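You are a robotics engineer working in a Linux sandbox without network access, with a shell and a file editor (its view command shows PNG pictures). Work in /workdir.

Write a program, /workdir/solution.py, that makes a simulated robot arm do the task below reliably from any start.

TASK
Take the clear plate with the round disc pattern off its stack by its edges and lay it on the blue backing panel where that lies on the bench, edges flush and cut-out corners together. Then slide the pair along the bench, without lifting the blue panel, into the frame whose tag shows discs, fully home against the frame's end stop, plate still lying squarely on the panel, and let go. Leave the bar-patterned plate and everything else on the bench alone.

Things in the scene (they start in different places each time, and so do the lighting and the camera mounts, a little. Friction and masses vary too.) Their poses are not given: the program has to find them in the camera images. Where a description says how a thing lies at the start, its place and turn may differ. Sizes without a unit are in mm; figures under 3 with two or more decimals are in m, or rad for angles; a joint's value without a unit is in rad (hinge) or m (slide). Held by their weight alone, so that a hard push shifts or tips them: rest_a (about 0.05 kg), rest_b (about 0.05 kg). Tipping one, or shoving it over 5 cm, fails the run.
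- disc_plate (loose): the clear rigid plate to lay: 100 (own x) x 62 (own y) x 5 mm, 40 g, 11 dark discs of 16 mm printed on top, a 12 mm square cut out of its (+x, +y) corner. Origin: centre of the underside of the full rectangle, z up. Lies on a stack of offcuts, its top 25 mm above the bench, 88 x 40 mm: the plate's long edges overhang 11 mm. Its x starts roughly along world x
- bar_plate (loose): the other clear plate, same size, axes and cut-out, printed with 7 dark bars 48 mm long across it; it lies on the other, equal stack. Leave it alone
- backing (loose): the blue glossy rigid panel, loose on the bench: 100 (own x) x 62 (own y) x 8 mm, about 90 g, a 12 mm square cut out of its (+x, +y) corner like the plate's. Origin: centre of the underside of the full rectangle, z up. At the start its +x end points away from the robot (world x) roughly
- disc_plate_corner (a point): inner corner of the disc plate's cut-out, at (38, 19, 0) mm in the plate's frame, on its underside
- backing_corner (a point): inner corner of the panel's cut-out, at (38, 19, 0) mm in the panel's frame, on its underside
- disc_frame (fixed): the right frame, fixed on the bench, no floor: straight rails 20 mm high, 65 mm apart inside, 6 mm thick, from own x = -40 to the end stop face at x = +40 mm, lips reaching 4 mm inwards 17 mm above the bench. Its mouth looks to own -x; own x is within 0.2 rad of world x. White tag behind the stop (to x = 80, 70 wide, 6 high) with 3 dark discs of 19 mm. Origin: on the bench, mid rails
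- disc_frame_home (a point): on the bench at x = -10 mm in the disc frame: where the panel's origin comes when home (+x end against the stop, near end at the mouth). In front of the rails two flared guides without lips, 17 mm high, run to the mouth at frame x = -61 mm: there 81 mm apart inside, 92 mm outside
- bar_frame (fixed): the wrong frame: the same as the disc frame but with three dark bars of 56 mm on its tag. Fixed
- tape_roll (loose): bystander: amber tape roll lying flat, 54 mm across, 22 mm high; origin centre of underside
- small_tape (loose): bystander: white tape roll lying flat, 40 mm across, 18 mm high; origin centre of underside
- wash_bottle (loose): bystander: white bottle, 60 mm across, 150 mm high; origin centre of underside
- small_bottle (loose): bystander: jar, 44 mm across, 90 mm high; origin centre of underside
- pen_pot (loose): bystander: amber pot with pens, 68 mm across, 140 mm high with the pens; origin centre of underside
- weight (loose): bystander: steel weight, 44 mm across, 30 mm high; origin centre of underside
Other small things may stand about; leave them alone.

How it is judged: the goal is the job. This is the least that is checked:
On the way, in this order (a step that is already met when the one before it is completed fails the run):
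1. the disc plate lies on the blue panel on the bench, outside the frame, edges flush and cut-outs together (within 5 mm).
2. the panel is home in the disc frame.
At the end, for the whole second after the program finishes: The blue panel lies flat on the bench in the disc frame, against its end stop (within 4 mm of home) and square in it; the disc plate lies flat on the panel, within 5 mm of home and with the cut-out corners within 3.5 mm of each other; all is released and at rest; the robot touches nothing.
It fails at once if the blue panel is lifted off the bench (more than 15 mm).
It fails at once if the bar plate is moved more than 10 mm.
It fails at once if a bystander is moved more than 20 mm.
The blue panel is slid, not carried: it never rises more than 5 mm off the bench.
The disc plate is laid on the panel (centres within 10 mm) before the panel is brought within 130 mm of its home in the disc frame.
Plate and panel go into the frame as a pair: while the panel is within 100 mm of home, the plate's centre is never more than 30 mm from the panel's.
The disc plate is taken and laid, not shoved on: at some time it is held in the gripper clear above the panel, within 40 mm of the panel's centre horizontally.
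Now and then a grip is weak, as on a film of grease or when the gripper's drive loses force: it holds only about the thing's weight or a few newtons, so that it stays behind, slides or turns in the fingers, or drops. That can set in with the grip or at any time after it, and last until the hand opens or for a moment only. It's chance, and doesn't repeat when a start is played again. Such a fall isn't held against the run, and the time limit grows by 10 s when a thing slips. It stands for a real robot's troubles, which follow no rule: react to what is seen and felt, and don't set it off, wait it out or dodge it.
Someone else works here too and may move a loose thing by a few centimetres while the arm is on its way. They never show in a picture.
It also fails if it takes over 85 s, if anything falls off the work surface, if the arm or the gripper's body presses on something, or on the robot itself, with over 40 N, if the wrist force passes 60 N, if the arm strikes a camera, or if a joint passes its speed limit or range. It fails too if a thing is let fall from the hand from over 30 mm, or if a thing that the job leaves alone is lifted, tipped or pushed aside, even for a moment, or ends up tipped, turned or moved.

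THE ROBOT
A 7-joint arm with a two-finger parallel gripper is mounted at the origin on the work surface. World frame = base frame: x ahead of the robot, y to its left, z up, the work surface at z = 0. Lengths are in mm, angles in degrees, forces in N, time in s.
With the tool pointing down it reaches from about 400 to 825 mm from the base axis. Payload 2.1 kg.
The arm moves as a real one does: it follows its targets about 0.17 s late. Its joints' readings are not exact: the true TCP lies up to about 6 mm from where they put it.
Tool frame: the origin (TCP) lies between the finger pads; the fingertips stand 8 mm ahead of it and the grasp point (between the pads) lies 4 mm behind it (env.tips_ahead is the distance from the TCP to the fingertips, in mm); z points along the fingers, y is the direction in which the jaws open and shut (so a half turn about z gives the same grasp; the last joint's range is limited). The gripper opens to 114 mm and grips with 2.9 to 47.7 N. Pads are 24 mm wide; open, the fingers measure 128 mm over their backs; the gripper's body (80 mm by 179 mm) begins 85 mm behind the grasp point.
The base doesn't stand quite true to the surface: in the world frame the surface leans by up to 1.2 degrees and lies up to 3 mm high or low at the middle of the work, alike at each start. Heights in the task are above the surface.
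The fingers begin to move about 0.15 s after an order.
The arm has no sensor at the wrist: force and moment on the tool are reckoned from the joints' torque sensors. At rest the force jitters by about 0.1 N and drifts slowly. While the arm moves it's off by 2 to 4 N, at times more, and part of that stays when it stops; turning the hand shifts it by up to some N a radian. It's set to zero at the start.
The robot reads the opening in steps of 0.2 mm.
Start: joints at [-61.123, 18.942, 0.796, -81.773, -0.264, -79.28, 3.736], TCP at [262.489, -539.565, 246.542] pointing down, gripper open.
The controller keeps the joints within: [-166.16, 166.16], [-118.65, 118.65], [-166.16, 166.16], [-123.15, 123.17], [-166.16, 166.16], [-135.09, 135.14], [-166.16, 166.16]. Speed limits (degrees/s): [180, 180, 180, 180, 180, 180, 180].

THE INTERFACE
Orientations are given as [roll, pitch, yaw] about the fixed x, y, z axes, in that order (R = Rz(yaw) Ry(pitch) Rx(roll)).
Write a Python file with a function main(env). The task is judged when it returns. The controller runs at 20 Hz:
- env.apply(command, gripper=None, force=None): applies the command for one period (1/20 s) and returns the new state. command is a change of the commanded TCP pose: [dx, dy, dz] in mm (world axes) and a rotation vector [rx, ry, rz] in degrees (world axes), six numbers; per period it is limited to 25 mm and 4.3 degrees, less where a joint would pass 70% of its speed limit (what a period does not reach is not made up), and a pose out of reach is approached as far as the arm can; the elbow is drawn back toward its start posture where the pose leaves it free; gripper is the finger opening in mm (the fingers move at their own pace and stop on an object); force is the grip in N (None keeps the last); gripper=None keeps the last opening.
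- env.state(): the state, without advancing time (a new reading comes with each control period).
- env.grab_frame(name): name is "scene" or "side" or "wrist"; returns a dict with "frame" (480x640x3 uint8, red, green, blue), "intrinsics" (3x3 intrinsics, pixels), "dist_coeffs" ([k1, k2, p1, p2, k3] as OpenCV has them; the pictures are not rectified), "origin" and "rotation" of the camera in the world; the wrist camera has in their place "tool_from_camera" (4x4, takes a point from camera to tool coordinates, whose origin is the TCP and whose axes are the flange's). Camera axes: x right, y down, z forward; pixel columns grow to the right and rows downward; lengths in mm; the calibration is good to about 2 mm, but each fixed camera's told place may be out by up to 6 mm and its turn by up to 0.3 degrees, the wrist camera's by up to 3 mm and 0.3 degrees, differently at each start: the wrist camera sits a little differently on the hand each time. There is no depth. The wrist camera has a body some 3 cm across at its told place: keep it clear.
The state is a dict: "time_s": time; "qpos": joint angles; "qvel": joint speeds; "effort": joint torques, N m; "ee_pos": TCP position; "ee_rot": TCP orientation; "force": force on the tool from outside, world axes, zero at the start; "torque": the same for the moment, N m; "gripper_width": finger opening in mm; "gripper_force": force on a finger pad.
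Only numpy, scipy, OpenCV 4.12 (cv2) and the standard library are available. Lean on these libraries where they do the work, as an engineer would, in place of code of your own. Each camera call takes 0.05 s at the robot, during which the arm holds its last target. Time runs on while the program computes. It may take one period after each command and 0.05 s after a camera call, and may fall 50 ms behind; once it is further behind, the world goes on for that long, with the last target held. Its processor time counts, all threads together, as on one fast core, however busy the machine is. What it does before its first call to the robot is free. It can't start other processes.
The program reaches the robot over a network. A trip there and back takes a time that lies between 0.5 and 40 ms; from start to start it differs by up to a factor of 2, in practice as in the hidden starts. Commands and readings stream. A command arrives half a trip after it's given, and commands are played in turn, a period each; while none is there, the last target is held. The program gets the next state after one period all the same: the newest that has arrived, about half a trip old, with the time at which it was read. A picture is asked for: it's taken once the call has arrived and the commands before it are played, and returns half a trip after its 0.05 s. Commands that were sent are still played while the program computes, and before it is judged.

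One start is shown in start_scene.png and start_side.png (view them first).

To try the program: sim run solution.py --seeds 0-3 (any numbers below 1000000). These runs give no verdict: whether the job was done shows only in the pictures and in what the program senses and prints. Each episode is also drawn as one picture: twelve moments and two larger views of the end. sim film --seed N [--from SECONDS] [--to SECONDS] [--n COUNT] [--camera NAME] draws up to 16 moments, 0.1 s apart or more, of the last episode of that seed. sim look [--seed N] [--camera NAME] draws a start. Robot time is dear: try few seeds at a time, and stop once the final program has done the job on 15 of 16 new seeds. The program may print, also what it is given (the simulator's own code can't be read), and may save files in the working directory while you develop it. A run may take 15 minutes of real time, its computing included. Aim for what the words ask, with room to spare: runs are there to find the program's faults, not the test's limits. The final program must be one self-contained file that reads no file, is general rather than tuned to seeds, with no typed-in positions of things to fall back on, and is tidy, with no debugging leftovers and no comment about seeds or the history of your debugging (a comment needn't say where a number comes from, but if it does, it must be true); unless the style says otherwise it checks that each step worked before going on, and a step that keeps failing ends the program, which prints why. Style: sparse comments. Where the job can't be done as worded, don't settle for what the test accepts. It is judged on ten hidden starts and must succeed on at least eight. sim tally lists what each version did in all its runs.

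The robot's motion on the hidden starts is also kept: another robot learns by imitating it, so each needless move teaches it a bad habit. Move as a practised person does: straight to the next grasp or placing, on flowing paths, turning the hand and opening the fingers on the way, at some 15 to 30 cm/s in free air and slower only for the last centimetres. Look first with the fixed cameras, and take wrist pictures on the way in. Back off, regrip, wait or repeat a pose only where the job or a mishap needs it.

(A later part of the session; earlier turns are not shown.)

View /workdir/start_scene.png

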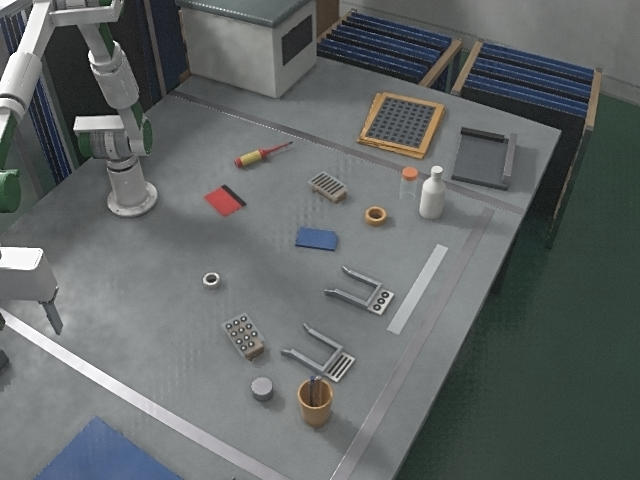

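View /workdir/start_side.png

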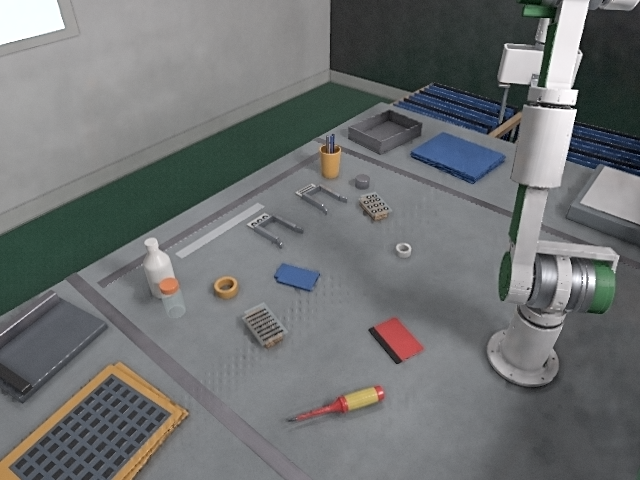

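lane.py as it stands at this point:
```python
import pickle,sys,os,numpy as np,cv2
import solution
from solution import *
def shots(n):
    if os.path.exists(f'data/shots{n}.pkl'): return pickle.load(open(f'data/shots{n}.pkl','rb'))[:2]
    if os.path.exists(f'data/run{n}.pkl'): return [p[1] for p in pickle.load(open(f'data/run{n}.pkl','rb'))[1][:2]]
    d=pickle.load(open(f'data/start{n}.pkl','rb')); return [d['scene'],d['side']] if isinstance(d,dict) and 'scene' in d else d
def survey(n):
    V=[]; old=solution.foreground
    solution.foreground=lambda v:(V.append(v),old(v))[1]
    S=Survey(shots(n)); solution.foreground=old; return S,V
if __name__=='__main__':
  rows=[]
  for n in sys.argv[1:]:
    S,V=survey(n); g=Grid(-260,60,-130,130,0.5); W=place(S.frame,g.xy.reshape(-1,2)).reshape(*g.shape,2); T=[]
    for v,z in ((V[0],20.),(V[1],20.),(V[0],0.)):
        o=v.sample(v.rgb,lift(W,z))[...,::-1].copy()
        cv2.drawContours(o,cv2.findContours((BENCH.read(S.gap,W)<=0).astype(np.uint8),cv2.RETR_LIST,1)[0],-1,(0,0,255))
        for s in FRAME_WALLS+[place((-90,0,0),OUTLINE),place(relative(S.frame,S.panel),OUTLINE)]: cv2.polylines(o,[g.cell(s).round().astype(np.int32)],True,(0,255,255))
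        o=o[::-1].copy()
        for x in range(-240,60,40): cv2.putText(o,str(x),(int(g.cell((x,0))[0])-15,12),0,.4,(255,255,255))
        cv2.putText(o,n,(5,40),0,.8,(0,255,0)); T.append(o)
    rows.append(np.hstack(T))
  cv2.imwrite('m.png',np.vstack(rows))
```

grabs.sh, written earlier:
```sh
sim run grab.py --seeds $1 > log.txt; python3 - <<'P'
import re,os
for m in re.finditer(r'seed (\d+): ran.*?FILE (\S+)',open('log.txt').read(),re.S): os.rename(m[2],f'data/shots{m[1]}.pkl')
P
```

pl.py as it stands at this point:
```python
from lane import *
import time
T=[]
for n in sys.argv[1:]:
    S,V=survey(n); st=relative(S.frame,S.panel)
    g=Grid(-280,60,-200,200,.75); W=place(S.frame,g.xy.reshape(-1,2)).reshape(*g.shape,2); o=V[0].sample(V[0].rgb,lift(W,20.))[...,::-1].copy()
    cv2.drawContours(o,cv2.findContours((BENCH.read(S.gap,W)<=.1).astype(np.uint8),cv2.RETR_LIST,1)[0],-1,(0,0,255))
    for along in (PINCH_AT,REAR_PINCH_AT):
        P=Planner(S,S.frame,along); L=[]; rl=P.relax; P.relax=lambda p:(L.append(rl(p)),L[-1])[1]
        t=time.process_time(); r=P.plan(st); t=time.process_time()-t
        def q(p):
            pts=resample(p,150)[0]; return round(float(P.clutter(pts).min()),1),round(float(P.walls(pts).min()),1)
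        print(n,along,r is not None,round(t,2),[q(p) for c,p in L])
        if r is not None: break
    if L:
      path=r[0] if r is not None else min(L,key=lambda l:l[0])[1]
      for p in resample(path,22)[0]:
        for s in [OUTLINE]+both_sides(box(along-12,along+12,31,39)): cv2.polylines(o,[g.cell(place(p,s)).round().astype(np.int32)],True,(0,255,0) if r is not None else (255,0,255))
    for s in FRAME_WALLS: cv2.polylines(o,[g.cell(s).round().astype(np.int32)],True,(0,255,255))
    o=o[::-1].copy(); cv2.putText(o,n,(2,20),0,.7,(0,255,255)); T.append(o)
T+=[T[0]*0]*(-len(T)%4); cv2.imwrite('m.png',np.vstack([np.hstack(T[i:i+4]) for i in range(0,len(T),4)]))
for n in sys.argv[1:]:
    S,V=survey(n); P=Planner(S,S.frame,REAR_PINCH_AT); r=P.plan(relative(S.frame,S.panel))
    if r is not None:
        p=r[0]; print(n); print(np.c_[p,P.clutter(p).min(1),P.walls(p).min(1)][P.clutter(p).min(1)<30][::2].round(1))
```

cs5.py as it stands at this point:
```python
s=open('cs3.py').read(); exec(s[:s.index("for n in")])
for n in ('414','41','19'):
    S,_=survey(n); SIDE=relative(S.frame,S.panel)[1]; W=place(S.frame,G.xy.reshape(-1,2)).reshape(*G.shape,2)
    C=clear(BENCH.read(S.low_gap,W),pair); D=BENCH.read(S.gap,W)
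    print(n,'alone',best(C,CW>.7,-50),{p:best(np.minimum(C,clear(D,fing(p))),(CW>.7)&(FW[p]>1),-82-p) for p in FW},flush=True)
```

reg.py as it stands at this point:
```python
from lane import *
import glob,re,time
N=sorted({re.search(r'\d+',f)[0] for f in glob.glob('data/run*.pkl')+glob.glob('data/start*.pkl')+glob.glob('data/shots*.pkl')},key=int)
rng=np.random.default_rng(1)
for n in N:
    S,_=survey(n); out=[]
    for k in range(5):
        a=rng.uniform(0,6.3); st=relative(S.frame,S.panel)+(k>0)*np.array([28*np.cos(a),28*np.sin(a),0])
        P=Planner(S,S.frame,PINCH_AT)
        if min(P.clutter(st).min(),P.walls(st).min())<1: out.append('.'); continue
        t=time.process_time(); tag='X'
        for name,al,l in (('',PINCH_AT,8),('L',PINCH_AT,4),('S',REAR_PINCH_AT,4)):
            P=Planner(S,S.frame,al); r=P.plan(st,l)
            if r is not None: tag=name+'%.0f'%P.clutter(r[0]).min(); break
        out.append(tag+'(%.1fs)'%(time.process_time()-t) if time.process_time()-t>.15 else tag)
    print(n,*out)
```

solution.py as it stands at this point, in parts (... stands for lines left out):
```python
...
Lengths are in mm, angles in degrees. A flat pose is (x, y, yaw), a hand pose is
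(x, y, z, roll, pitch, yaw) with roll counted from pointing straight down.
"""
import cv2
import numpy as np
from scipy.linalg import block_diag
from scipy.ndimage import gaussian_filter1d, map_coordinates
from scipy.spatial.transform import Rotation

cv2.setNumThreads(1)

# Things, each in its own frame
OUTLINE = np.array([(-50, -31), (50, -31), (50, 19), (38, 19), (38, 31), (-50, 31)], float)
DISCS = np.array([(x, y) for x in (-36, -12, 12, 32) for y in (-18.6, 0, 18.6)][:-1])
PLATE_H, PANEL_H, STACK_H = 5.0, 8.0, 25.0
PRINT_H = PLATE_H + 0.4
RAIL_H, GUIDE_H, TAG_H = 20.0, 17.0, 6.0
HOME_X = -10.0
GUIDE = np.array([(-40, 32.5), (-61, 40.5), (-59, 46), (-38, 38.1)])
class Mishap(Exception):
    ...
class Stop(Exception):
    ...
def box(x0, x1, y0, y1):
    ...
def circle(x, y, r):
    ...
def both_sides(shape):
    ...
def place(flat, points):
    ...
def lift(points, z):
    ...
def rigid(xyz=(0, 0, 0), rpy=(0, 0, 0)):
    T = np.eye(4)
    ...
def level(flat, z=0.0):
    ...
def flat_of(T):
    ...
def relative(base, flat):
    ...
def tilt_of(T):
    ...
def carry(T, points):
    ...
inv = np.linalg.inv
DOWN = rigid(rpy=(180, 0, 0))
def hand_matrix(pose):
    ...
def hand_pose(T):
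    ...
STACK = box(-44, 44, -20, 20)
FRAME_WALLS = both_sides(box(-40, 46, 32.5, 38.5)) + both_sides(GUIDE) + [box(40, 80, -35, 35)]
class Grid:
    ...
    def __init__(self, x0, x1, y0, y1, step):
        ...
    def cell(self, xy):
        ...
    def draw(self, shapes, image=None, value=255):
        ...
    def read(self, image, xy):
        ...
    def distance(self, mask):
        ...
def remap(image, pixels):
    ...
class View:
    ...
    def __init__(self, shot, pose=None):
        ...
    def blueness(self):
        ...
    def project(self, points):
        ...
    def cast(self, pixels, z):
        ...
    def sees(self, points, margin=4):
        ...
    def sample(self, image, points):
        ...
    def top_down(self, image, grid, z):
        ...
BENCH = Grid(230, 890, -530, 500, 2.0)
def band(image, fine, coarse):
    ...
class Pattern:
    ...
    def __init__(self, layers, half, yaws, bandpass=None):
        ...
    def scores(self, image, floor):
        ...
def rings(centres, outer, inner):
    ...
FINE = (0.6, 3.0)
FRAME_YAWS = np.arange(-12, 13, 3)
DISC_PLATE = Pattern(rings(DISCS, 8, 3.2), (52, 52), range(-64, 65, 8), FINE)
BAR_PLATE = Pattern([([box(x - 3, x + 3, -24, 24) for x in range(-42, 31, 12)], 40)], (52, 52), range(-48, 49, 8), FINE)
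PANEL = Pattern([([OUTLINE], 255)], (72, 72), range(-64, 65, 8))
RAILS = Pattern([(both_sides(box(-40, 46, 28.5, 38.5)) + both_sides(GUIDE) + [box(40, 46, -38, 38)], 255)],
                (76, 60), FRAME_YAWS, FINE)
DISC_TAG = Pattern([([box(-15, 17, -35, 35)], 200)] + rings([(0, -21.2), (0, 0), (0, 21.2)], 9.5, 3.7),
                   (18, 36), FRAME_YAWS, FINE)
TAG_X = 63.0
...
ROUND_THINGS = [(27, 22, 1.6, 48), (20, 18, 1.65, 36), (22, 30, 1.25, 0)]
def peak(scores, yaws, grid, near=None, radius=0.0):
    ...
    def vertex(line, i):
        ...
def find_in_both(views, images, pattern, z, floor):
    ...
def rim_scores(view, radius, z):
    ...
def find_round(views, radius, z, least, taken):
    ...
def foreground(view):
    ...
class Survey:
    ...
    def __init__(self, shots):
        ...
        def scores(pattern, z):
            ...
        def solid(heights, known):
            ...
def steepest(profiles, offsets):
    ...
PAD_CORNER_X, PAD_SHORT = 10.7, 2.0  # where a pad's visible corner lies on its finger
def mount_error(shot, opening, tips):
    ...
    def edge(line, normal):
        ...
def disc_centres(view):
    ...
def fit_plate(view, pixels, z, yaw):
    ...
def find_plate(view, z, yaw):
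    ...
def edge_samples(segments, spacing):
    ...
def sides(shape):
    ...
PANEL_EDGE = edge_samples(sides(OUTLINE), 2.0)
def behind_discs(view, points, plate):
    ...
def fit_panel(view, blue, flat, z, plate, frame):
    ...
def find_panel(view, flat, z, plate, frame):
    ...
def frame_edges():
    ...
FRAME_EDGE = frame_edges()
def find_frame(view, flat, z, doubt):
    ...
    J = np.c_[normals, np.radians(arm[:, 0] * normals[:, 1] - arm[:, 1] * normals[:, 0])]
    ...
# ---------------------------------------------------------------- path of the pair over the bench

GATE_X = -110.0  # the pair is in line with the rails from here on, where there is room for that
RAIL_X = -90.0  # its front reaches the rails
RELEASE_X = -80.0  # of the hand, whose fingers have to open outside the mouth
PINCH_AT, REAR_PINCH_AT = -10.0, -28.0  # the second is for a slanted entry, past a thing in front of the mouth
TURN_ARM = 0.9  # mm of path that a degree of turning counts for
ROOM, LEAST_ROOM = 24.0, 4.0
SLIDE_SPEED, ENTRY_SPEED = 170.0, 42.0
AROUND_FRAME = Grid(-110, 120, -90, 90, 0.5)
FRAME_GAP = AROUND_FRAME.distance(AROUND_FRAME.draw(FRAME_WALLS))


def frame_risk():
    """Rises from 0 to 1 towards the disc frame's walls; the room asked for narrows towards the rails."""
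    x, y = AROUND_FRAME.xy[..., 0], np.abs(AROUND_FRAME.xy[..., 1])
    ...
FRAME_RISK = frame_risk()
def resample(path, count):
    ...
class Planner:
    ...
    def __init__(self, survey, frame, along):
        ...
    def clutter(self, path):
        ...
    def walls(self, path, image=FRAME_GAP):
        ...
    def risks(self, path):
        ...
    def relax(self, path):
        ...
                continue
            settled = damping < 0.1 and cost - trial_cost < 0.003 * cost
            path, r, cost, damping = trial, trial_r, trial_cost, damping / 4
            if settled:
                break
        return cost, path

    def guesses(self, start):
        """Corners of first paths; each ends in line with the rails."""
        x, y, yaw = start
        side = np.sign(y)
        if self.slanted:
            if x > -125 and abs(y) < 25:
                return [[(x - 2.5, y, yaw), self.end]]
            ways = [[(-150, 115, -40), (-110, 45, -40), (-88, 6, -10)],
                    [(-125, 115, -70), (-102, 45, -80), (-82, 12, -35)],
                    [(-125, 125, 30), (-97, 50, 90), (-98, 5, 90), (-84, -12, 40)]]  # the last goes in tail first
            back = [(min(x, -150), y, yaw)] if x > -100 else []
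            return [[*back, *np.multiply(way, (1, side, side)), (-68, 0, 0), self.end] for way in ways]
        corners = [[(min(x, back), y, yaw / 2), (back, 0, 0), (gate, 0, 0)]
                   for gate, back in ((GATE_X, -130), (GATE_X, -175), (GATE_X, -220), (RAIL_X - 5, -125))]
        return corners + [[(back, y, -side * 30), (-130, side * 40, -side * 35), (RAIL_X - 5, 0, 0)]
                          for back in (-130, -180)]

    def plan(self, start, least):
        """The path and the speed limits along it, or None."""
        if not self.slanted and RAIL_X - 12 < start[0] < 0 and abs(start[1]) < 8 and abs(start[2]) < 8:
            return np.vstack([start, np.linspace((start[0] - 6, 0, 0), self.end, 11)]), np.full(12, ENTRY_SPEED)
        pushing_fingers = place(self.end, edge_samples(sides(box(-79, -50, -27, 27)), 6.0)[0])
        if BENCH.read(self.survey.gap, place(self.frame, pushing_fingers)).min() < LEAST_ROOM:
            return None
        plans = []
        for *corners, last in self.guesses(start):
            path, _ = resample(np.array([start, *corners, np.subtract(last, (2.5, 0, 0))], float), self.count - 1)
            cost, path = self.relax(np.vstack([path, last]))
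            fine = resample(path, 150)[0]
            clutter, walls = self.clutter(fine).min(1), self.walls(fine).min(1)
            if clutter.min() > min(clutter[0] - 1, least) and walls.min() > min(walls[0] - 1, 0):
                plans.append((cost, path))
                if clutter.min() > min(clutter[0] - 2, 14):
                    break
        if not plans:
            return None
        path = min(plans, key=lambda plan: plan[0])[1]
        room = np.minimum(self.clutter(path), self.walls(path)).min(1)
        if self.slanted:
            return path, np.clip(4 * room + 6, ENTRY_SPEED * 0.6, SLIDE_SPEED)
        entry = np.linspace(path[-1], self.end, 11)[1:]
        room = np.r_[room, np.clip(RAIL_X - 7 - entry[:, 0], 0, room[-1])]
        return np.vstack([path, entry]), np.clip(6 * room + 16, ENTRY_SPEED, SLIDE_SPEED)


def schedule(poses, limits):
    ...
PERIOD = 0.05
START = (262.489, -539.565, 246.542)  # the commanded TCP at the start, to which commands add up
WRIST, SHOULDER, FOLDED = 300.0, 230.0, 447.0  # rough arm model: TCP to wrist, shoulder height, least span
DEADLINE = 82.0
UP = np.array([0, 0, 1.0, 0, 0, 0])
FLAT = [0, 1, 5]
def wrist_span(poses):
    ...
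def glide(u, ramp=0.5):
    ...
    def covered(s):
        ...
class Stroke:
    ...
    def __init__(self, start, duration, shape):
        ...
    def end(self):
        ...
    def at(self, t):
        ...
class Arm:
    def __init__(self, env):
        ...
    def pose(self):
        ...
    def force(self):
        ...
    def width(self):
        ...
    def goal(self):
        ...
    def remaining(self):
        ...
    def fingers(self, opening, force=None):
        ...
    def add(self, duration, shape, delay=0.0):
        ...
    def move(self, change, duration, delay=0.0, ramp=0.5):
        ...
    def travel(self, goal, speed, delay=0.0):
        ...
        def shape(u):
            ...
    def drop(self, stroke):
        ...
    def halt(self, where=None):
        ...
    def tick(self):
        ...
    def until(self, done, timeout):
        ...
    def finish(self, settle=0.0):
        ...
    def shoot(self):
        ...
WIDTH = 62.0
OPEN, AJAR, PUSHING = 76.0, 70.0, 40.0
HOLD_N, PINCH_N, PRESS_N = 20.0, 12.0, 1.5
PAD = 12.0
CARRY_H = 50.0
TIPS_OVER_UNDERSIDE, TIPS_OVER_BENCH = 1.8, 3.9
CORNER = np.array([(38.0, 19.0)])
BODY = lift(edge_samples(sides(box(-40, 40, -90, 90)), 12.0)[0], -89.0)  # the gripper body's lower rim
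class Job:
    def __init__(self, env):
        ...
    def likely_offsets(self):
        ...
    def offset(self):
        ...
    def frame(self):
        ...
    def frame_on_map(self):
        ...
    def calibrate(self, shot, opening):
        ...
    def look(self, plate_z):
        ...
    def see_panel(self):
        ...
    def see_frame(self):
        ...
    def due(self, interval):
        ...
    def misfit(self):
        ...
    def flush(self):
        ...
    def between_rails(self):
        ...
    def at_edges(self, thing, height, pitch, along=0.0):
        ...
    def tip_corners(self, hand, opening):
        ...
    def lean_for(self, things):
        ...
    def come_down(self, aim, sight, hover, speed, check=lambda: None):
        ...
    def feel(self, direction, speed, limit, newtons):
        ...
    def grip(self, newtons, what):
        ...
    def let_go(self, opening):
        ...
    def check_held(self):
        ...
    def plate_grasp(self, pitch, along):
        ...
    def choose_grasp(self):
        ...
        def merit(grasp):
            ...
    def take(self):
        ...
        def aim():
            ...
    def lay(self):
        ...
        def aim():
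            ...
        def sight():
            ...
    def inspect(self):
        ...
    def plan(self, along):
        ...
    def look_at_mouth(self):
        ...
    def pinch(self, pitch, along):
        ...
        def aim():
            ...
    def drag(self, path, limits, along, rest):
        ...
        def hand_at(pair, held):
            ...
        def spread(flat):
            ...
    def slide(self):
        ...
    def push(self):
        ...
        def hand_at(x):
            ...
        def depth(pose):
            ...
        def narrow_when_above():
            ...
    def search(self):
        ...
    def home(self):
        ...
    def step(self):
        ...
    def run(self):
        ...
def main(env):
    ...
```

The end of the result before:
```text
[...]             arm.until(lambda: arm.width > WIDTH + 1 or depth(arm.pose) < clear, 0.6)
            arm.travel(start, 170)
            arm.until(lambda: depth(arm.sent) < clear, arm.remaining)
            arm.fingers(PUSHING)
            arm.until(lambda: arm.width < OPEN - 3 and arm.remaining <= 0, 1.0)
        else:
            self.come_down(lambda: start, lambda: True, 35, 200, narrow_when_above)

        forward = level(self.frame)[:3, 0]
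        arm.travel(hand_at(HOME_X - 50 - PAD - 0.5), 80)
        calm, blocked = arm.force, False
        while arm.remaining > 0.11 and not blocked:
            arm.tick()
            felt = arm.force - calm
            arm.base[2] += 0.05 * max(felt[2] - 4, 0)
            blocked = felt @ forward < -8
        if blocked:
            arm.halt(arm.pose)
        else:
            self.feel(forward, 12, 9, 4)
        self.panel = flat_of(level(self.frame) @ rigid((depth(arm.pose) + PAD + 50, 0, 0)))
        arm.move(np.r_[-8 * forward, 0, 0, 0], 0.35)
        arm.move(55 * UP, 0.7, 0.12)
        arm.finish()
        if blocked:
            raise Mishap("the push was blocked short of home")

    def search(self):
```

```bash
cd /workdir && for s in 500-503 504-507; do sim run solution.py --seeds $s | sed 's/(forces smoothed.*limit)//' | grep -v -e drawn -e printed; done
```

```text
seed 500: ran (10.14 s, 1.18 s of it while the program computed)
  peaks : {'wrist_N': 6.78, 'joint_speed': 0.21}; upsets: ['backing was moved 22 mm at 2.6 s']
    stopped: there is no free way to slide the pair into the frame
seed 501: ran (16.58 s, 0.53 s of it while the program computed)
  peaks : {'wrist_N': 8.01, 'joint_speed': 0.17}
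    done: the pair is home in the disc frame
seed 502: ran (15.74 s, 0.31 s of it while the program computed)
  peaks : {'wrist_N': 6.79, 'joint_speed': 0.15}; upsets: ['backing was moved 20 mm at 4.6 s']
    done: the pair is home in the disc frame
seed 503: ran (15.17 s, 1.12 s of it while the program computed)
  peaks : {'wrist_N': 8.38, 'joint_speed': 0.14}
    done: the pair is home in the disc frame
4 run
seed 504: ran (16.42 s, 0.47 s of it while the program computed)
  peaks : {'wrist_N': 7.71, 'joint_speed': 0.36}
    done: the pair is home in the disc frame
seed 505: ran (11.02 s, 1.01 s of it while the program computed)
  peaks : {'wrist_N': 8.92, 'joint_speed': 0.4}
    stopped: there is no free way to slide the pair into the frame
seed 506: ran (17.98 s, 0.8 s of it while the program computed)
  peaks : {'wrist_N': 7.78, 'joint_speed': 0.27}; upsets: ['backing was moved 34 mm at 2.8 s']
    done: the pair is home in the disc frame
seed 507: ran (17.63 s, 0.88 s of it while the program computed)
  peaks : {'wrist_N': 9.01, 'joint_speed': 0.45}
    done: the pair is home in the disc frame
4 run
```

```bash
cd /workdir && sh grabs.sh 500,505; python3 - <<'E'
s=open('pl.py').read()
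s=s.replace("P.plan(st)","P.plan(st,4)"); s=s[:s.index("for n in sys.argv[1:]:\n    S,V=survey(n); P=")]
open('pl.py','w').write(s)
s=open('cs5.py').read().replace("('414','41','19')","sys.argv[1:]"); open('cs5.py','w').write(s)
E
python3 pl.py 500 505; python3 cs5.py 500 505 | sed 's/np.float64//g'; python3 -c "
import cv2;a=cv2.imread('m.png')[:,:908];b=[cv2.imread(f)[675:,:600] for f in __import__('glob').glob('pics/film_*_50[05].png') if cv2.imread(f).shape[0]>1000][:0];cv2.imwrite('m.png',cv2.resize(a,None,fx=1.6,fy=1.6))"
```

View /workdir/m.png

```text
500 -10.0 False 0.24 [(-18.0, 8.4), (-17.8, 8.4), (-17.5, 8.4), (-18.2, 3.1), (-16.1, 3.1), (-18.1, 3.1)]
500 -28.0 False 0.29 [(-17.1, 1.2), (-18.8, 1.0), (-17.8, -2.6)]
505 -10.0 False 0.0 []
505 -28.0 False 0.0 []
500 alone 12.0 {-38: (12.0), -32: (12.0), -26: (12.0), -18: (12.0), -10: (12.0), 0: (12.0)}
505 alone None {-38: None, -32: None, -26: None, -18: None, -10: None, 0: None}
```

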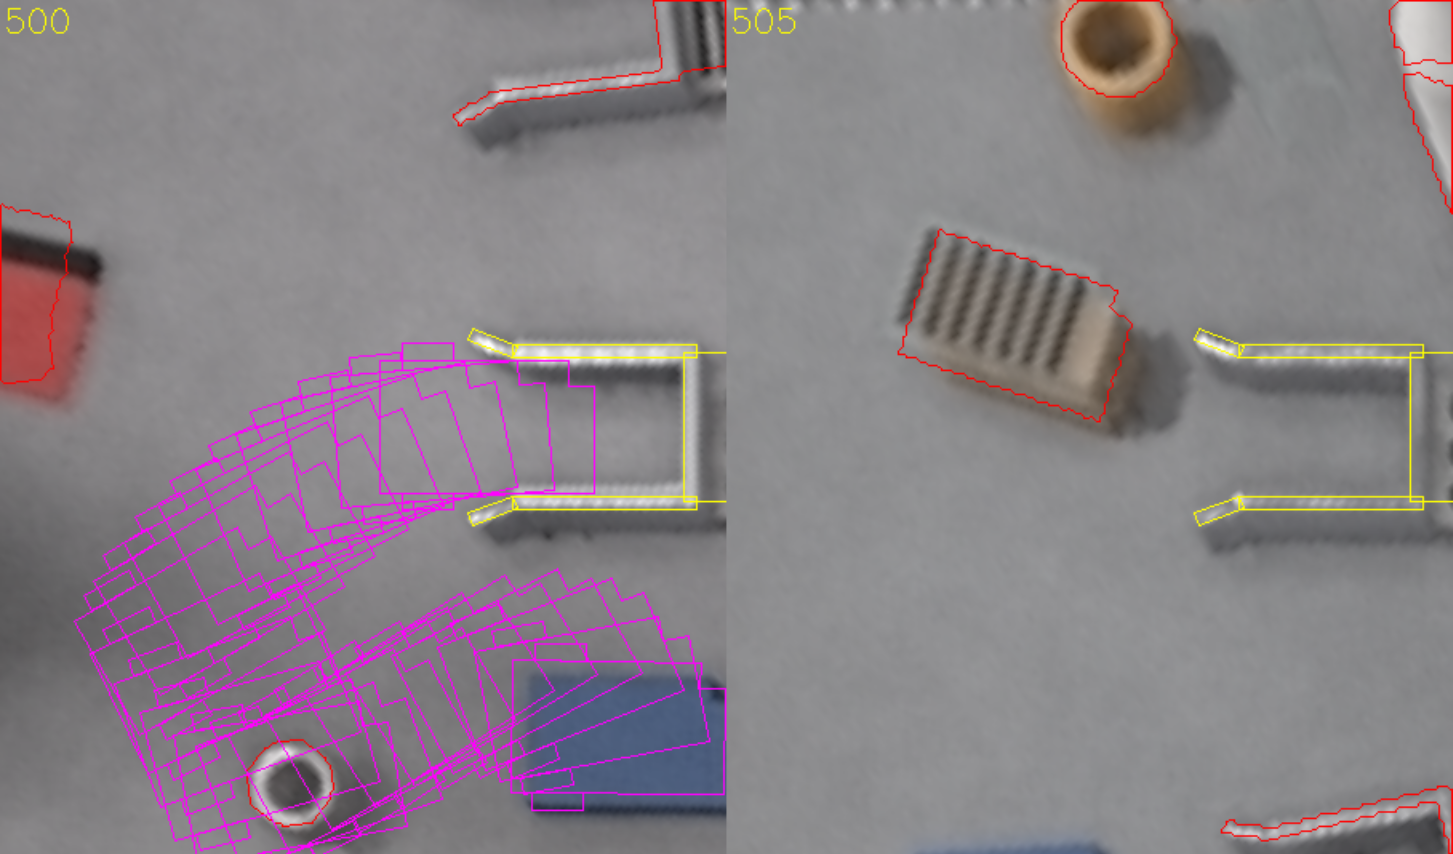

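```bash
cd /workdir && cp solution.py old/sol_v33.py && python3 - <<'E'
s=open('solution.py').read()
def rep(a,b):
    global s
    assert s.count(a)==1,a
    s=s.replace(a,b)
rep("from scipy.spatial.transform import Rotation\n","from scipy.sparse import csgraph, csr_matrix\nfrom scipy.spatial import KDTree\nfrom scipy.spatial.transform import Rotation\n")
a=s.index("    def guesses(self, start):"); b=s.index("    def plan(self, start, least):")
s=s[:a]+'''    def routes(self, start, goals):
        """Roomy ways over a coarse lattice of poses from the start to each goal, without their ends."""
        step = np.array([12.0, 12.0, 20.0])
        low, high = (-300, min(start[1], 0) - 144, -40), (max(start[0], -100) + 24, max(start[1], 0) + 144, 41)
        poses = np.stack(np.meshgrid(*map(np.arange, low, high, step)), -1).reshape(-1, 3)
        room = np.minimum(self.clutter(poses), self.walls(poses)).min(1)
        cramped = (room < 0) | (np.linalg.norm(place(self.frame, poses[:, :2]), axis=1) < NEAREST)
        cost = 1 + 20 * np.maximum(1 - room / 16, 0) ** 2 + 200 * cramped
        lattice = KDTree(poses / step)
        i, j = lattice.query_pairs(1.5, output_type="ndarray").T
        lengths = np.linalg.norm((poses[i] - poses[j]) * (1, 1, TURN_ARM), axis=1)
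        graph = csr_matrix((lengths * (cost[i] + cost[j]), (i, j)), (len(poses),) * 2)
        _, before = csgraph.dijkstra(graph, False, lattice.query(start / step)[1], return_predecessors=True)
        for goal in goals:
            nodes = [lattice.query(goal / step)[1]]
            while before[nodes[-1]] >= 0:
                nodes.append(before[nodes[-1]])
            yield poses[nodes[-2:0:-1]]

    def guesses(self, start):
        """Corners of first paths; each ends in line with the rails."""
        x, y, yaw = start
        side = np.array([1, np.sign(y), np.sign(y)])
        if not self.slanted:
            yield [(min(x, -130), y, yaw / 2), (-130, 0, 0), (GATE_X, 0, 0)]
            ways = [[(-122, 0, 0), (GATE_X, 0, 0)], [(-110, 0, 0), (RAIL_X - 5, 0, 0)],
                    [(-130, 40, -35), (RAIL_X - 5, 0, 0)]]
        elif x > -125 and abs(y) < 25:
            yield [(x - 2.5, y, yaw), self.end]
            return
        else:
            ways = [[(-150, 115, -40), (-110, 45, -40), (-88, 6, -10)],
                    [(-125, 115, -70), (-102, 45, -80), (-82, 12, -35)],
                    [(-125, 125, 30), (-97, 50, 90), (-98, 5, 90), (-84, -12, 40)]]  # the last goes in tail first
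            ways = [[*way, (-68, 0, 0), self.end] for way in ways]
        for way, route in zip(ways, self.routes(start, [way[0] * side for way in ways])):
            yield [*route, *(way * side)]

'''+s[b:]
rep("ROOM, LEAST_ROOM = 24.0, 4.0\n","ROOM, LEAST_ROOM = 24.0, 4.0\nNEAREST = 380.0  # to the robot's base\n")
open('solution.py','w').write(s)
E
awk 'length>120' solution.py; python3 reg.py | tr '\n' '|'; python3 pl.py 500 102 305 412; cat > reg2.py <<'E'
from lane import *
import glob,re,time,collections
N=sorted({re.search(r'\d+',f)[0] for f in glob.glob('data/run*.pkl')+glob.glob('data/start*.pkl')+glob.glob('data/shots*.pkl')},key=int)
rng=np.random.default_rng(2); C=collections.Counter(); bad=[]; TT=[]
for n in N:
    if n in '6 19 41 200 203 208 414 505'.split(): continue
    S,_=survey(n); k=0
    while k<10:
        w=np.array([rng.uniform(390,560),rng.uniform(-130,130),rng.uniform(-32,32)]); st=relative(S.frame,w); P=Planner(S,S.frame,PINCH_AT)
        if min(P.clutter(st).min(),P.walls(st).min(),BENCH.read(S.gap,w[None,:2])[0]-30)<12: continue
        k+=1; tag='X'; t=time.process_time()
        for name,al,l in (('ok',PINCH_AT,8),('L',PINCH_AT,4),('S',REAR_PINCH_AT,4)):
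            if Planner(S,S.frame,al).plan(st,l) is not None: tag=name; break
        C[tag]+=1; TT.append(time.process_time()-t)
        if tag=='X': bad.append((n,st.round().tolist()))
print(C,bad,np.percentile(TT,[50,90,99]))
E
python3 reg2.py
```

View /workdir/m.png

```text
0 40 12 34 12 51|1 67 42 76 64 71|2 38 12 26 50 30|3 48 50 68 61 67|4 32 32 32 32 32|5 56 60 85 77 49|6 X(0.6s) X(0.5s) X(0.5s) X(0.5s) X(0.5s)|7 42 42 42 42 42|8 122 131 109 98 131|9 88 60 92 106 102|10 68 68 60 66 60|11 50 49 48 46 65|12 32 32 32 32 32|13 60 68 49 68 68|14 29 29 18 29 29|15 95 94 114 114 114|18 68 57 82 52 72|19 X X X X X|25 57 56 66 30 66|28 69 69 69 69 69|35 77 77 77 77 77|41 X X X X X|102 17(0.2s) 17(0.2s) 17(0.2s) 17(0.2s) 18(0.2s)|104 60 34 32 64 32|112 92 74 64 111 98|120 102 86 90 95 97|121 35 53 30 58 56|200 X X X X X|203 X X X X X|208 X . X X X|212 32 60 55 13 35|305 S6(0.4s) S6(0.4s) S6(0.4s) S7(0.4s) S7(0.3s)|412 S6(0.3s) S5(0.3s) S6(0.3s) S6(0.3s) S6(0.4s)|414 X X X X X|500 28 29 19 28 28|505 X X X X X|500 -10.0 True 0.12 [(-18.0, 8.4), (27.9, 8.4)]
102 -10.0 True 0.11 [(9.1, 8.4), (9.1, 8.4), (17.2, 3.1)]
305 -10.0 False 0.0 []
305 -28.0 True 0.4 [(5.4, -2.4), (6.2, 0.7), (3.8, -3.0)]
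412 -10.0 False 0.0 []
412 -28.0 True 0.35 [(0.6, -2.6), (1.6, -2.6), (5.9, 0.9)]
Counter({'ok': 260, 'S': 20}) [] [0.02110776 0.10420554 0.42175477]
```

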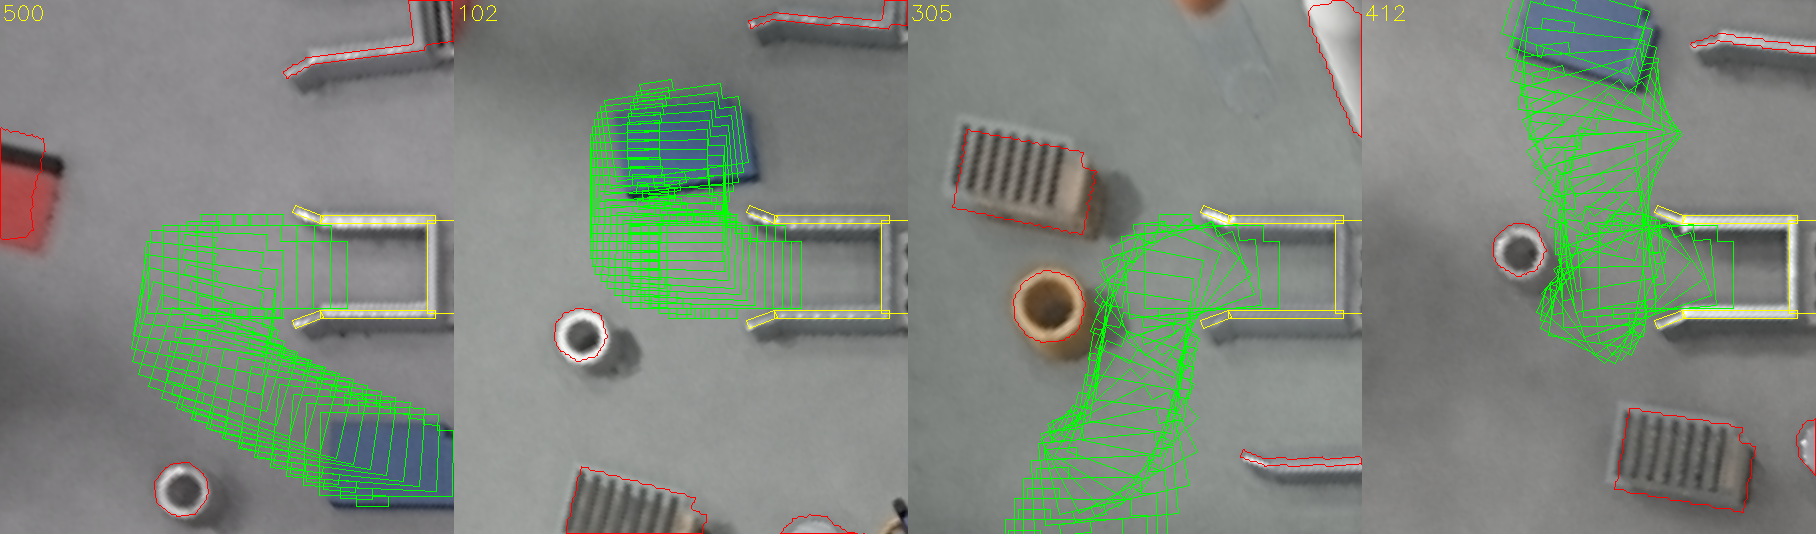

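```bash
cd /workdir && wc -l solution.py && sim run solution.py --seeds 500 | sed 's/(forces smoothed.*limit)//' | grep -v -e printed
```

```bash
cd /workdir && cat solution.py | head -420
```

```text
1406 solution.py
seed 500: ran (15.72 s, 0.42 s of it while the program computed)
  peaks : {'wrist_N': 10.23, 'joint_speed': 0.21}; upsets: ['backing was moved 22 mm at 2.3 s']
    done: the pair is home in the disc frame
seed 500 drawn, picture: /workdir/pics/film_148_500.png
1 run
```

```text
"""Lay the disc plate on the blue panel, then slide the pair home into the disc frame.

Lengths are in mm, angles in degrees. A flat pose is (x, y, yaw), a hand pose is
(x, y, z, roll, pitch, yaw) with roll counted from pointing straight down.
"""
import cv2
import numpy as np
from scipy.linalg import block_diag
from scipy.ndimage import gaussian_filter1d, map_coordinates
from scipy.sparse import csgraph, csr_matrix
from scipy.spatial import KDTree
from scipy.spatial.transform import Rotation

cv2.setNumThreads(1)

# Things, each in its own frame
OUTLINE = np.array([(-50, -31), (50, -31), (50, 19), (38, 19), (38, 31), (-50, 31)], float)
DISCS = np.array([(x, y) for x in (-36, -12, 12, 32) for y in (-18.6, 0, 18.6)][:-1])
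PLATE_H, PANEL_H, STACK_H = 5.0, 8.0, 25.0
PRINT_H = PLATE_H + 0.4
RAIL_H, GUIDE_H, TAG_H = 20.0, 17.0, 6.0
HOME_X = -10.0
GUIDE = np.array([(-40, 32.5), (-61, 40.5), (-59, 46), (-38, 38.1)])


class Mishap(Exception):
    """A step did not work; it may be tried again."""


class Stop(Exception):
    """The job cannot go on."""


# ---------------------------------------------------------------- geometry

def box(x0, x1, y0, y1):
    return np.array([(x0, y0), (x1, y0), (x1, y1), (x0, y1)], float)


def circle(x, y, r):
    a = np.linspace(0, 2 * np.pi, 24, endpoint=False)
    return np.c_[x + r * np.cos(a), y + r * np.sin(a)]


def both_sides(shape):
    return [shape, shape * (1, -1)]


def place(flat, points):
    """Points of a thing's own plane, in the frame its flat pose is given in."""
    flat = np.asarray(flat, float)
    points = np.asarray(points, float)
    a = np.radians(flat[..., 2, None])
    x, y = points[..., 0], points[..., 1]
    return np.stack([flat[..., 0, None] + np.cos(a) * x - np.sin(a) * y,
                     flat[..., 1, None] + np.sin(a) * x + np.cos(a) * y], -1)


def lift(points, z):
    return np.concatenate([points, np.broadcast_to(z, points.shape[:-1])[..., None]], -1)


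def rigid(xyz=(0, 0, 0), rpy=(0, 0, 0)):
    T = np.eye(4)
    T[:3, :3] = Rotation.from_euler("xyz", rpy, degrees=True).as_matrix()
    T[:3, 3] = xyz
    return T


def level(flat, z=0.0):
    return rigid((flat[0], flat[1], z), (0, 0, flat[2]))


def flat_of(T):
    return np.array([T[0, 3], T[1, 3], np.degrees(np.arctan2(T[1, 0], T[0, 0]))])


def relative(base, flat):
    return flat_of(inv(level(base)) @ level(flat))


def tilt_of(T):
    return np.degrees(np.arccos(np.clip(T[2, 2], -1, 1)))


def carry(T, points):
    return points @ T[:3, :3].T + T[:3, 3]


inv = np.linalg.inv
DOWN = rigid(rpy=(180, 0, 0))


def hand_matrix(pose):
    return rigid(pose[:3], pose[3:]) @ DOWN


def hand_pose(T):
    return np.r_[T[:3, 3], Rotation.from_matrix((T @ DOWN)[:3, :3]).as_euler("xyz", degrees=True)]


STACK = box(-44, 44, -20, 20)
FRAME_WALLS = both_sides(box(-40, 46, 32.5, 38.5)) + both_sides(GUIDE) + [box(40, 80, -35, 35)]


class Grid:
    """A top-down raster: rows run along y, columns along x."""

    def __init__(self, x0, x1, y0, y1, step):
        self.corner, self.step = np.array([x0, y0], float), step
        self.xy = np.stack(np.meshgrid(np.arange(x0, x1 + 1e-6, step), np.arange(y0, y1 + 1e-6, step)), -1)
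        self.shape = self.xy.shape[:2]

    def cell(self, xy):
        return (np.asarray(xy) - self.corner) / self.step

    def draw(self, shapes, image=None, value=255):
        image = np.zeros(self.shape, np.uint8) if image is None else image
        for shape in shapes:
            cv2.fillPoly(image, [np.round(self.cell(shape) * 16).astype(np.int32)], value, shift=4)
        return image

    def read(self, image, xy):
        c = self.cell(xy)
        return map_coordinates(image, [c[..., 1], c[..., 0]], order=1, mode="nearest")

    def distance(self, mask):
        """Signed distance to the marked cells."""
        out, inside = (cv2.distanceTransform(m.astype(np.uint8), cv2.DIST_L2, 5) for m in (mask == 0, mask > 0))
        return np.minimum(out - inside + np.where(mask > 0, 1, 0), 500).astype(np.float32) * self.step


def remap(image, pixels):
    return cv2.remap(image, pixels.astype(np.float32), None, cv2.INTER_LINEAR, borderMode=cv2.BORDER_REPLICATE)


class View:
    """A picture and the pose of the camera that took it."""

    def __init__(self, shot, pose=None):
        self.rgb = shot["frame"]
        self.K, self.dist = np.array(shot["intrinsics"], float), np.array(shot["dist_coeffs"], float)
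        self.pose = rigid(shot["origin"], shot["rotation"]) if pose is None else pose
        self.gray = cv2.cvtColor(self.rgb, cv2.COLOR_RGB2GRAY).astype(np.float32)

    def blueness(self):
        red, _, blue = cv2.split(self.rgb.astype(np.float32))
        return (blue - red) / (blue + red + 20)

    def project(self, points):
        p = (points - self.pose[:3, 3]) @ self.pose[:3, :3]
        depth = np.maximum(p[..., 2], 1.0)
        x, y = p[..., 0] / depth, p[..., 1] / depth
        r2 = np.minimum(x * x + y * y, 1.0)
        k1, k2, p1, p2, k3 = self.dist
        g = 1 + r2 * (k1 + r2 * (k2 + r2 * k3))
        u = x * g + 2 * p1 * x * y + p2 * (r2 + 2 * x * x)
        v = y * g + 2 * p2 * x * y + p1 * (r2 + 2 * y * y)
        return np.stack([u * self.K[0, 0] + self.K[0, 2], v * self.K[1, 1] + self.K[1, 2]], -1)

    def cast(self, pixels, z):
        """Where the pixels' rays meet the height z."""
        rays = cv2.undistortPoints(pixels.reshape(-1, 1, 2).astype(float), self.K, self.dist)[:, 0]
        rays = lift(rays, 1.0) @ self.pose[:3, :3].T
        return self.pose[:2, 3] + rays[:, :2] * ((z - self.pose[2, 3]) / rays[:, 2:])

    def sees(self, points, margin=4):
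        uv = self.project(points)
        return np.all((uv > margin) & (uv < np.array(self.gray.shape[::-1]) - margin), -1)

    def sample(self, image, points):
        return remap(image, self.project(points))

    def top_down(self, image, grid, z):
        """The picture as it falls on the grid at height z."""
        rows, cols = grid.shape
        k = 8
        x, y = (grid.corner[i] + grid.step * (k * np.arange(-1, n // k + 2) + (k - 1) / 2)
                for i, n in enumerate((cols, rows)))
        pixels = self.project(lift(np.stack(np.meshgrid(x, y), -1), z)).astype(np.float32)
        return remap(image, cv2.resize(pixels, None, fx=k, fy=k)[k:k + rows, k:k + cols])


# ---------------------------------------------------------------- fixed cameras

BENCH = Grid(230, 890, -530, 500, 2.0)


def band(image, fine, coarse):
    return cv2.GaussianBlur(image, (0, 0), fine) - cv2.GaussianBlur(image, (0, 0), coarse)


class Pattern:
    """A top-down drawing, kept at a range of headings for template matching."""

    def __init__(self, layers, half, yaws, bandpass=None):
        fine = Grid(-half[0], half[0], -half[1], half[1], BENCH.step / 4)
        self.yaws, self.images = np.array(yaws, float), []
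        for yaw in yaws:
            image = np.full(fine.shape, 128, np.uint8)
            for shapes, value in layers:
                fine.draw([place((0, 0, yaw), s) for s in shapes], image, value)
            image = cv2.GaussianBlur(image.astype(np.float32), (0, 0), 2.5)[::4, ::4]
            image = band(image, *bandpass) if bandpass else image - image.mean()
            self.images.append(image / np.linalg.norm(image))

    def scores(self, image, floor):
        """Correlation per heading and cell; contrast below `floor` counts as noise."""
        size = self.images[0].shape[::-1]
        variance = cv2.blur(image * image, size) - cv2.blur(image, size) ** 2
        norm = np.sqrt((np.maximum(variance, 0) + floor ** 2) * size[0] * size[1])
        padded = cv2.copyMakeBorder(image, *[size[1] // 2] * 2, *[size[0] // 2] * 2, cv2.BORDER_REPLICATE)
        return np.array([cv2.matchTemplate(padded, t, cv2.TM_CCORR) for t in self.images]) / norm


def rings(centres, outer, inner):
    return [([circle(x, y, outer) for x, y in centres], 40), ([circle(x, y, inner) for x, y in centres], 200)]


FINE = (0.6, 3.0)
FRAME_YAWS = np.arange(-12, 13, 3)
DISC_PLATE = Pattern(rings(DISCS, 8, 3.2), (52, 52), range(-64, 65, 8), FINE)
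BAR_PLATE = Pattern([([box(x - 3, x + 3, -24, 24) for x in range(-42, 31, 12)], 40)], (52, 52), range(-48, 49, 8), FINE)
PANEL = Pattern([([OUTLINE], 255)], (72, 72), range(-64, 65, 8))
RAILS = Pattern([(both_sides(box(-40, 46, 28.5, 38.5)) + both_sides(GUIDE) + [box(40, 46, -38, 38)], 255)],
                (76, 60), FRAME_YAWS, FINE)
DISC_TAG = Pattern([([box(-15, 17, -35, 35)], 200)] + rings([(0, -21.2), (0, 0), (0, 21.2)], 9.5, 3.7),
                   (18, 36), FRAME_YAWS, FINE)
TAG_X = 63.0
# The two tape rolls and the weight: radius, height, least score, radius of the blur that the outline replaces
ROUND_THINGS = [(27, 22, 1.6, 48), (20, 18, 1.65, 36), (22, 30, 1.25, 0)]


def peak(scores, yaws, grid, near=None, radius=0.0):
    """The best flat pose, between the cells too, and its score."""
    best = scores.max(0)
    if near is not None:
        best = np.where(np.abs(grid.xy - near[:2]).max(-1) <= radius, best, -9)
    row, col = np.unravel_index(best.argmax(), best.shape)
    turn = scores[:, row, col].argmax()

    def vertex(line, i):
        if not 0 < i < len(line) - 1:
            return 0.0
        a, b, c = line[i - 1:i + 2]
        return np.clip(0.5 * (a - c) / min(a - 2 * b + c, -1e-9), -0.5, 0.5)

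    around = scores[:, max(row - 1, 0):row + 2, max(col - 1, 0):col + 2].max((1, 2))
    xy = grid.xy[row, col] + grid.step * np.array([vertex(scores[turn, row], col), vertex(scores[turn, :, col], row)])
    return np.r_[xy, yaws[turn] + vertex(around, turn) * (yaws[1] - yaws[0])], best[row, col]


def find_in_both(views, images, pattern, z, floor):
    """The pattern's flat pose and score in each fixed camera; these may disagree by a centimetre or two."""
    scores = [pattern.scores(view.top_down(image, BENCH, z), floor) for view, image in zip(views, images)]
    joint = sum(cv2.dilate(s.max(0), np.ones((13, 13))) + 0.1 * s.max(0) for s in scores)
    near = BENCH.xy.reshape(-1, 2)[joint.argmax()]
    poses, quality = zip(*[peak(s, pattern.yaws, BENCH, near, 26) for s in scores])
    return np.array(poses), np.array(quality)


def rim_scores(view, radius, z):
    """How much of a circle of edges, light or dark, lies around each cell at height z."""
    red, green, blue = cv2.split(np.log(view.top_down(view.rgb, BENCH, z) + np.float32(10)))
    gx, gy, tx, ty = (cv2.Sobel(c, -1, *d, scale=1 / 8) for c in (green, 1.5 * (red - blue)) for d in ((1, 0), (0, 1)))
    xx, yy, xy = gx * gx + tx * tx, gy * gy + ty * ty, gx * gy + tx * ty
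    norm = xx + yy + 0.015 ** 2
    w = Grid(-32, 32, -32, 32, BENCH.step).xy @ (1, 1j)
    rim = np.maximum(1 - np.abs(np.abs(w) - radius) / 3.2, 0)
    rim = rim / rim.sum() * np.exp(2j * np.angle(w))
    return sum(cv2.matchTemplate(np.pad(edges / norm, 16), np.float32(part), cv2.TM_CCORR)
               for edges, part in ((xx - yy, rim.real), (2 * xy, rim.imag)))


def find_round(views, radius, z, least, taken):
    """The centre of a round thing of this radius and height, away from those already taken, or None."""
    free = BENCH.draw([circle(x, y, 42) for x, y in taken]) == 0
    scores = [rim_scores(view, radius, z) * free for view in views]
    joint = sum(cv2.dilate(s, np.ones((3, 3))) + 0.2 * s for s in scores)
    near = BENCH.xy.reshape(-1, 2)[joint.argmax()]
    centres = [peak(s[None], (0, 1), BENCH, near, 5)[0][:2] for s in scores]
    return np.mean(centres, 0) if joint.max() > least else None


def foreground(view):
    """How far each pixel stands out from the bench around it: 0 not, 100 faintly, 200 plainly."""
    lab = cv2.cvtColor(cv2.GaussianBlur(view.rgb, (3, 3), 0), cv2.COLOR_RGB2Lab)
    bench = cv2.resize(cv2.medianBlur(np.ascontiguousarray(lab[2::4, 2::4]), 21), lab.shape[1::-1])
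    light, a, b = cv2.split(cv2.subtract(lab, bench, dtype=cv2.CV_32F))
    busy = cv2.morphologyEx(lab[..., 0], cv2.MORPH_GRADIENT, np.ones((3, 3)))
    contrast = np.max([cv2.magnitude(a, b) / 8, light / 20, light / -45, busy / np.float32(22)], 0)
    grades = np.zeros(contrast.shape, np.uint8)
    for limit, grade in ((0.6, 100), (1.0, 200)):
        mask = cv2.morphologyEx((contrast > limit).astype(np.uint8), cv2.MORPH_CLOSE, np.ones((3, 3)))
        grades[mask > 0] = grade
        for outline in cv2.findContours(mask, cv2.RETR_LIST, cv2.CHAIN_APPROX_SIMPLE)[0]:
            if cv2.contourArea(outline) < 700:
                cv2.fillPoly(grades, [outline], grade)
    return grades


class Survey:
    """What the two fixed cameras show: flat poses of the things, and maps of the distance to anything else."""

    def __init__(self, shots):
        views = [View(shot) for shot in shots]
        logs = [np.log(view.gray + 10) for view in views]
        details = [band(log, 0.3, 3.0) for log in logs]
        panels, panel_q = find_in_both(views, [v.blueness() for v in views], PANEL, PANEL_H / 2, 0.01)
        plates, plate_q = find_in_both(views, details, DISC_PLATE, STACK_H + PLATE_H, 0.03)
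        for name, quality in (("blue panel", panel_q), ("disc plate", plate_q)):
            if quality.max() < 0.42:
                raise Stop(f"the fixed cameras do not show the {name}")

        # Meet halfway between the cameras, trusting a thing less where glare spoils its match.
        trust = np.clip([(panel_q.min() - 0.8) / 0.15, (plate_q.min() - 0.35) / 0.2], [0.1, 0], 1) ** 2
        apart = np.average([panels[0] - panels[1], plates[0] - plates[1]], 0, trust) * (1, 1, 0)
        shifts = np.array([-apart / 2, apart / 2])
        for view, shift in zip(views, shifts):
            view.pose[:3, 3] += shift
        self.panel = np.average(panels + shifts, 0, np.exp(panel_q / 0.04))
        self.plate = np.average(plates + shifts, 0, np.exp(plate_q / 0.08))

        def scores(pattern, z):
            return sum(pattern.scores(band(v.top_down(log, BENCH, z), *FINE), 0.025) for v, log in zip(views, logs))

        rails, tags = scores(RAILS, RAIL_H), scores(DISC_TAG, TAG_H)
        for i, yaw in enumerate(FRAME_YAWS):
            shift = level(np.r_[-place((0, 0, yaw), [(TAG_X / BENCH.step, 0)])[0], 0])[:2, [0, 1, 3]]
            tags[i] = cv2.warpAffine(tags[i], shift, BENCH.shape[::-1])
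        self.frame, score = peak(rails + tags, FRAME_YAWS, BENCH)
        if score < 1.15:
            raise Stop("the fixed cameras do not show the disc frame")
        rails[:, BENCH.draw([place(self.frame, box(-130, 130, -85, 85))]) > 0] = 0
        other_frame, _ = peak(rails, FRAME_YAWS, BENCH)

        grades = [foreground(view) for view in views]

        def solid(heights, known):
            seen = [np.min([view.top_down(g, BENCH, z) for z in heights], 0) for view, g in zip(views, grades)]
            mask = (np.min(seen, 0) > 50) & (np.max(seen, 0) > 150) & (BENCH.draw(known) == 0)
            return cv2.morphologyEx(mask.astype(np.uint8), cv2.MORPH_OPEN, np.ones((5, 5)))

        known = [place(self.panel, box(-64, 64, -45, 45))]
        known += [place(f, box(-76, 92, -58, 58)) for f in (self.frame, other_frame)]
        clutter = solid([4, 12], known) | solid([14, 26], known)

        # Things of known shape get their true outline in place of the blur and shadow around them.
        outlines, overhangs = [place(self.plate, STACK)], []
        blurs = [place(self.plate, box(-70, 70, -50, 50))]
        bars, bar_q = find_in_both(views, details, BAR_PLATE, STACK_H + PLATE_H, 0.03)
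        if bar_q.min() > 0.4 and np.abs(bars[0] - bars[1]).max() < 9:
            outlines.append(place(bars.mean(0), STACK))
            overhangs.append(place(bars.mean(0), OUTLINE))
            blurs.append(place(bars.mean(0), box(-70, 70, -48, 48)))
        centres = []
        for radius, height, least, blur in ROUND_THINGS:
            centre = find_round(views, radius, height, least, centres)
            if centre is not None:
                centres.append(centre)
                outlines.append(circle(*centre, radius))
                blurs.append(circle(*centre, blur))
        outlines += [place(other_frame, wall) for wall in FRAME_WALLS]
        clutter = BENCH.draw(outlines, BENCH.draw(blurs, clutter, 0))
        self.low_gap = BENCH.distance(clutter)
        self.gap = BENCH.distance(BENCH.draw(overhangs, clutter))
        known.append(place(self.plate, box(-75, 75, -56, 56)))
        self.tall_gap = BENCH.distance(solid([10, 45, 80, 105, 125], known))


# ---------------------------------------------------------------- wrist camera

def steepest(profiles, offsets):
    """Place and size of the largest rise in each profile."""
    rise = np.gradient(gaussian_filter1d(profiles, 1.5, axis=-1, mode="nearest"), offsets, axis=-1)
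    i = np.clip(rise.argmax(-1), 1, len(offsets) - 2)[..., None]
    a, b, c = (np.take_along_axis(rise, i + k, -1)[..., 0] for k in (-1, 0, 1))
    between = np.clip(0.5 * (a - c) / np.minimum(a - 2 * b + c, -1e-9), -0.5, 0.5)
    return offsets[i[..., 0]] + between * (offsets[1] - offsets[0]), b


PAD_CORNER_X, PAD_SHORT = 10.7, 2.0  # where a pad's visible corner lies on its finger


def mount_error(shot, opening, tips):
    """How far the wrist camera sits from its told place, judged by the tips of the open pads, or None."""
    view = View(shot, np.array(shot["tool_from_camera"], float))

    def edge(line, normal):
        """Where the background gives way to the pad, which is greener and mostly darker, but may glint."""
        patch = np.log(view.sample(view.rgb, line[:, None] + span[:, None] * normal) + 10.0)
        red, green, blue = (patch - patch[:, :4].mean(1, keepdims=True)).T
        unlike = np.maximum(-green, green / 2) + 5 * (2 * green - red - blue)
        return steepest(np.tanh(unlike).mean(1), span)

    shift = np.zeros(3)
    tips -= PAD_SHORT
    for reach in (6.0, 2.4):
        span = np.arange(-reach, reach + 0.01, 0.2)
        rows, found = [], []
        for side in (-1, 1):
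            y = side * (opening / 2 + 0.1)
            tip = lift(np.c_[np.linspace(-6, 6, 25), np.full(25, y)], tips) + shift
            across, strength = edge(tip, np.array([0, side, 0]))
            top = lift(np.c_[np.full(6, PAD_CORNER_X), y + side * (across + np.linspace(0.7, 2.2, 6))], tips) + shift
            along, strength2 = edge(top, np.array([-1, 0, 0]))
            if min(strength, strength2) < 0.1:
                return None
            ray = (top[0] - view.pose[:3, 3]) / (tips - view.pose[2, 3])
            rows += [(0, 1, -ray[1]), (1, 0, -ray[0])]
            found += [side * across, -along]
        step = np.linalg.lstsq(np.array(rows), np.array(found), rcond=None)[0]
        misfit = np.abs(np.array(rows) @ step - found).max()
        shift += step
    return -shift if misfit < 0.7 and np.abs(shift).max() < 5.5 else None


def disc_centres(view):
    """Pixels of the light dots that sit in darker rings; each further set adds dots whose rings glare more."""
    gray = cv2.GaussianBlur(view.gray, (0, 0), 0.8)
```

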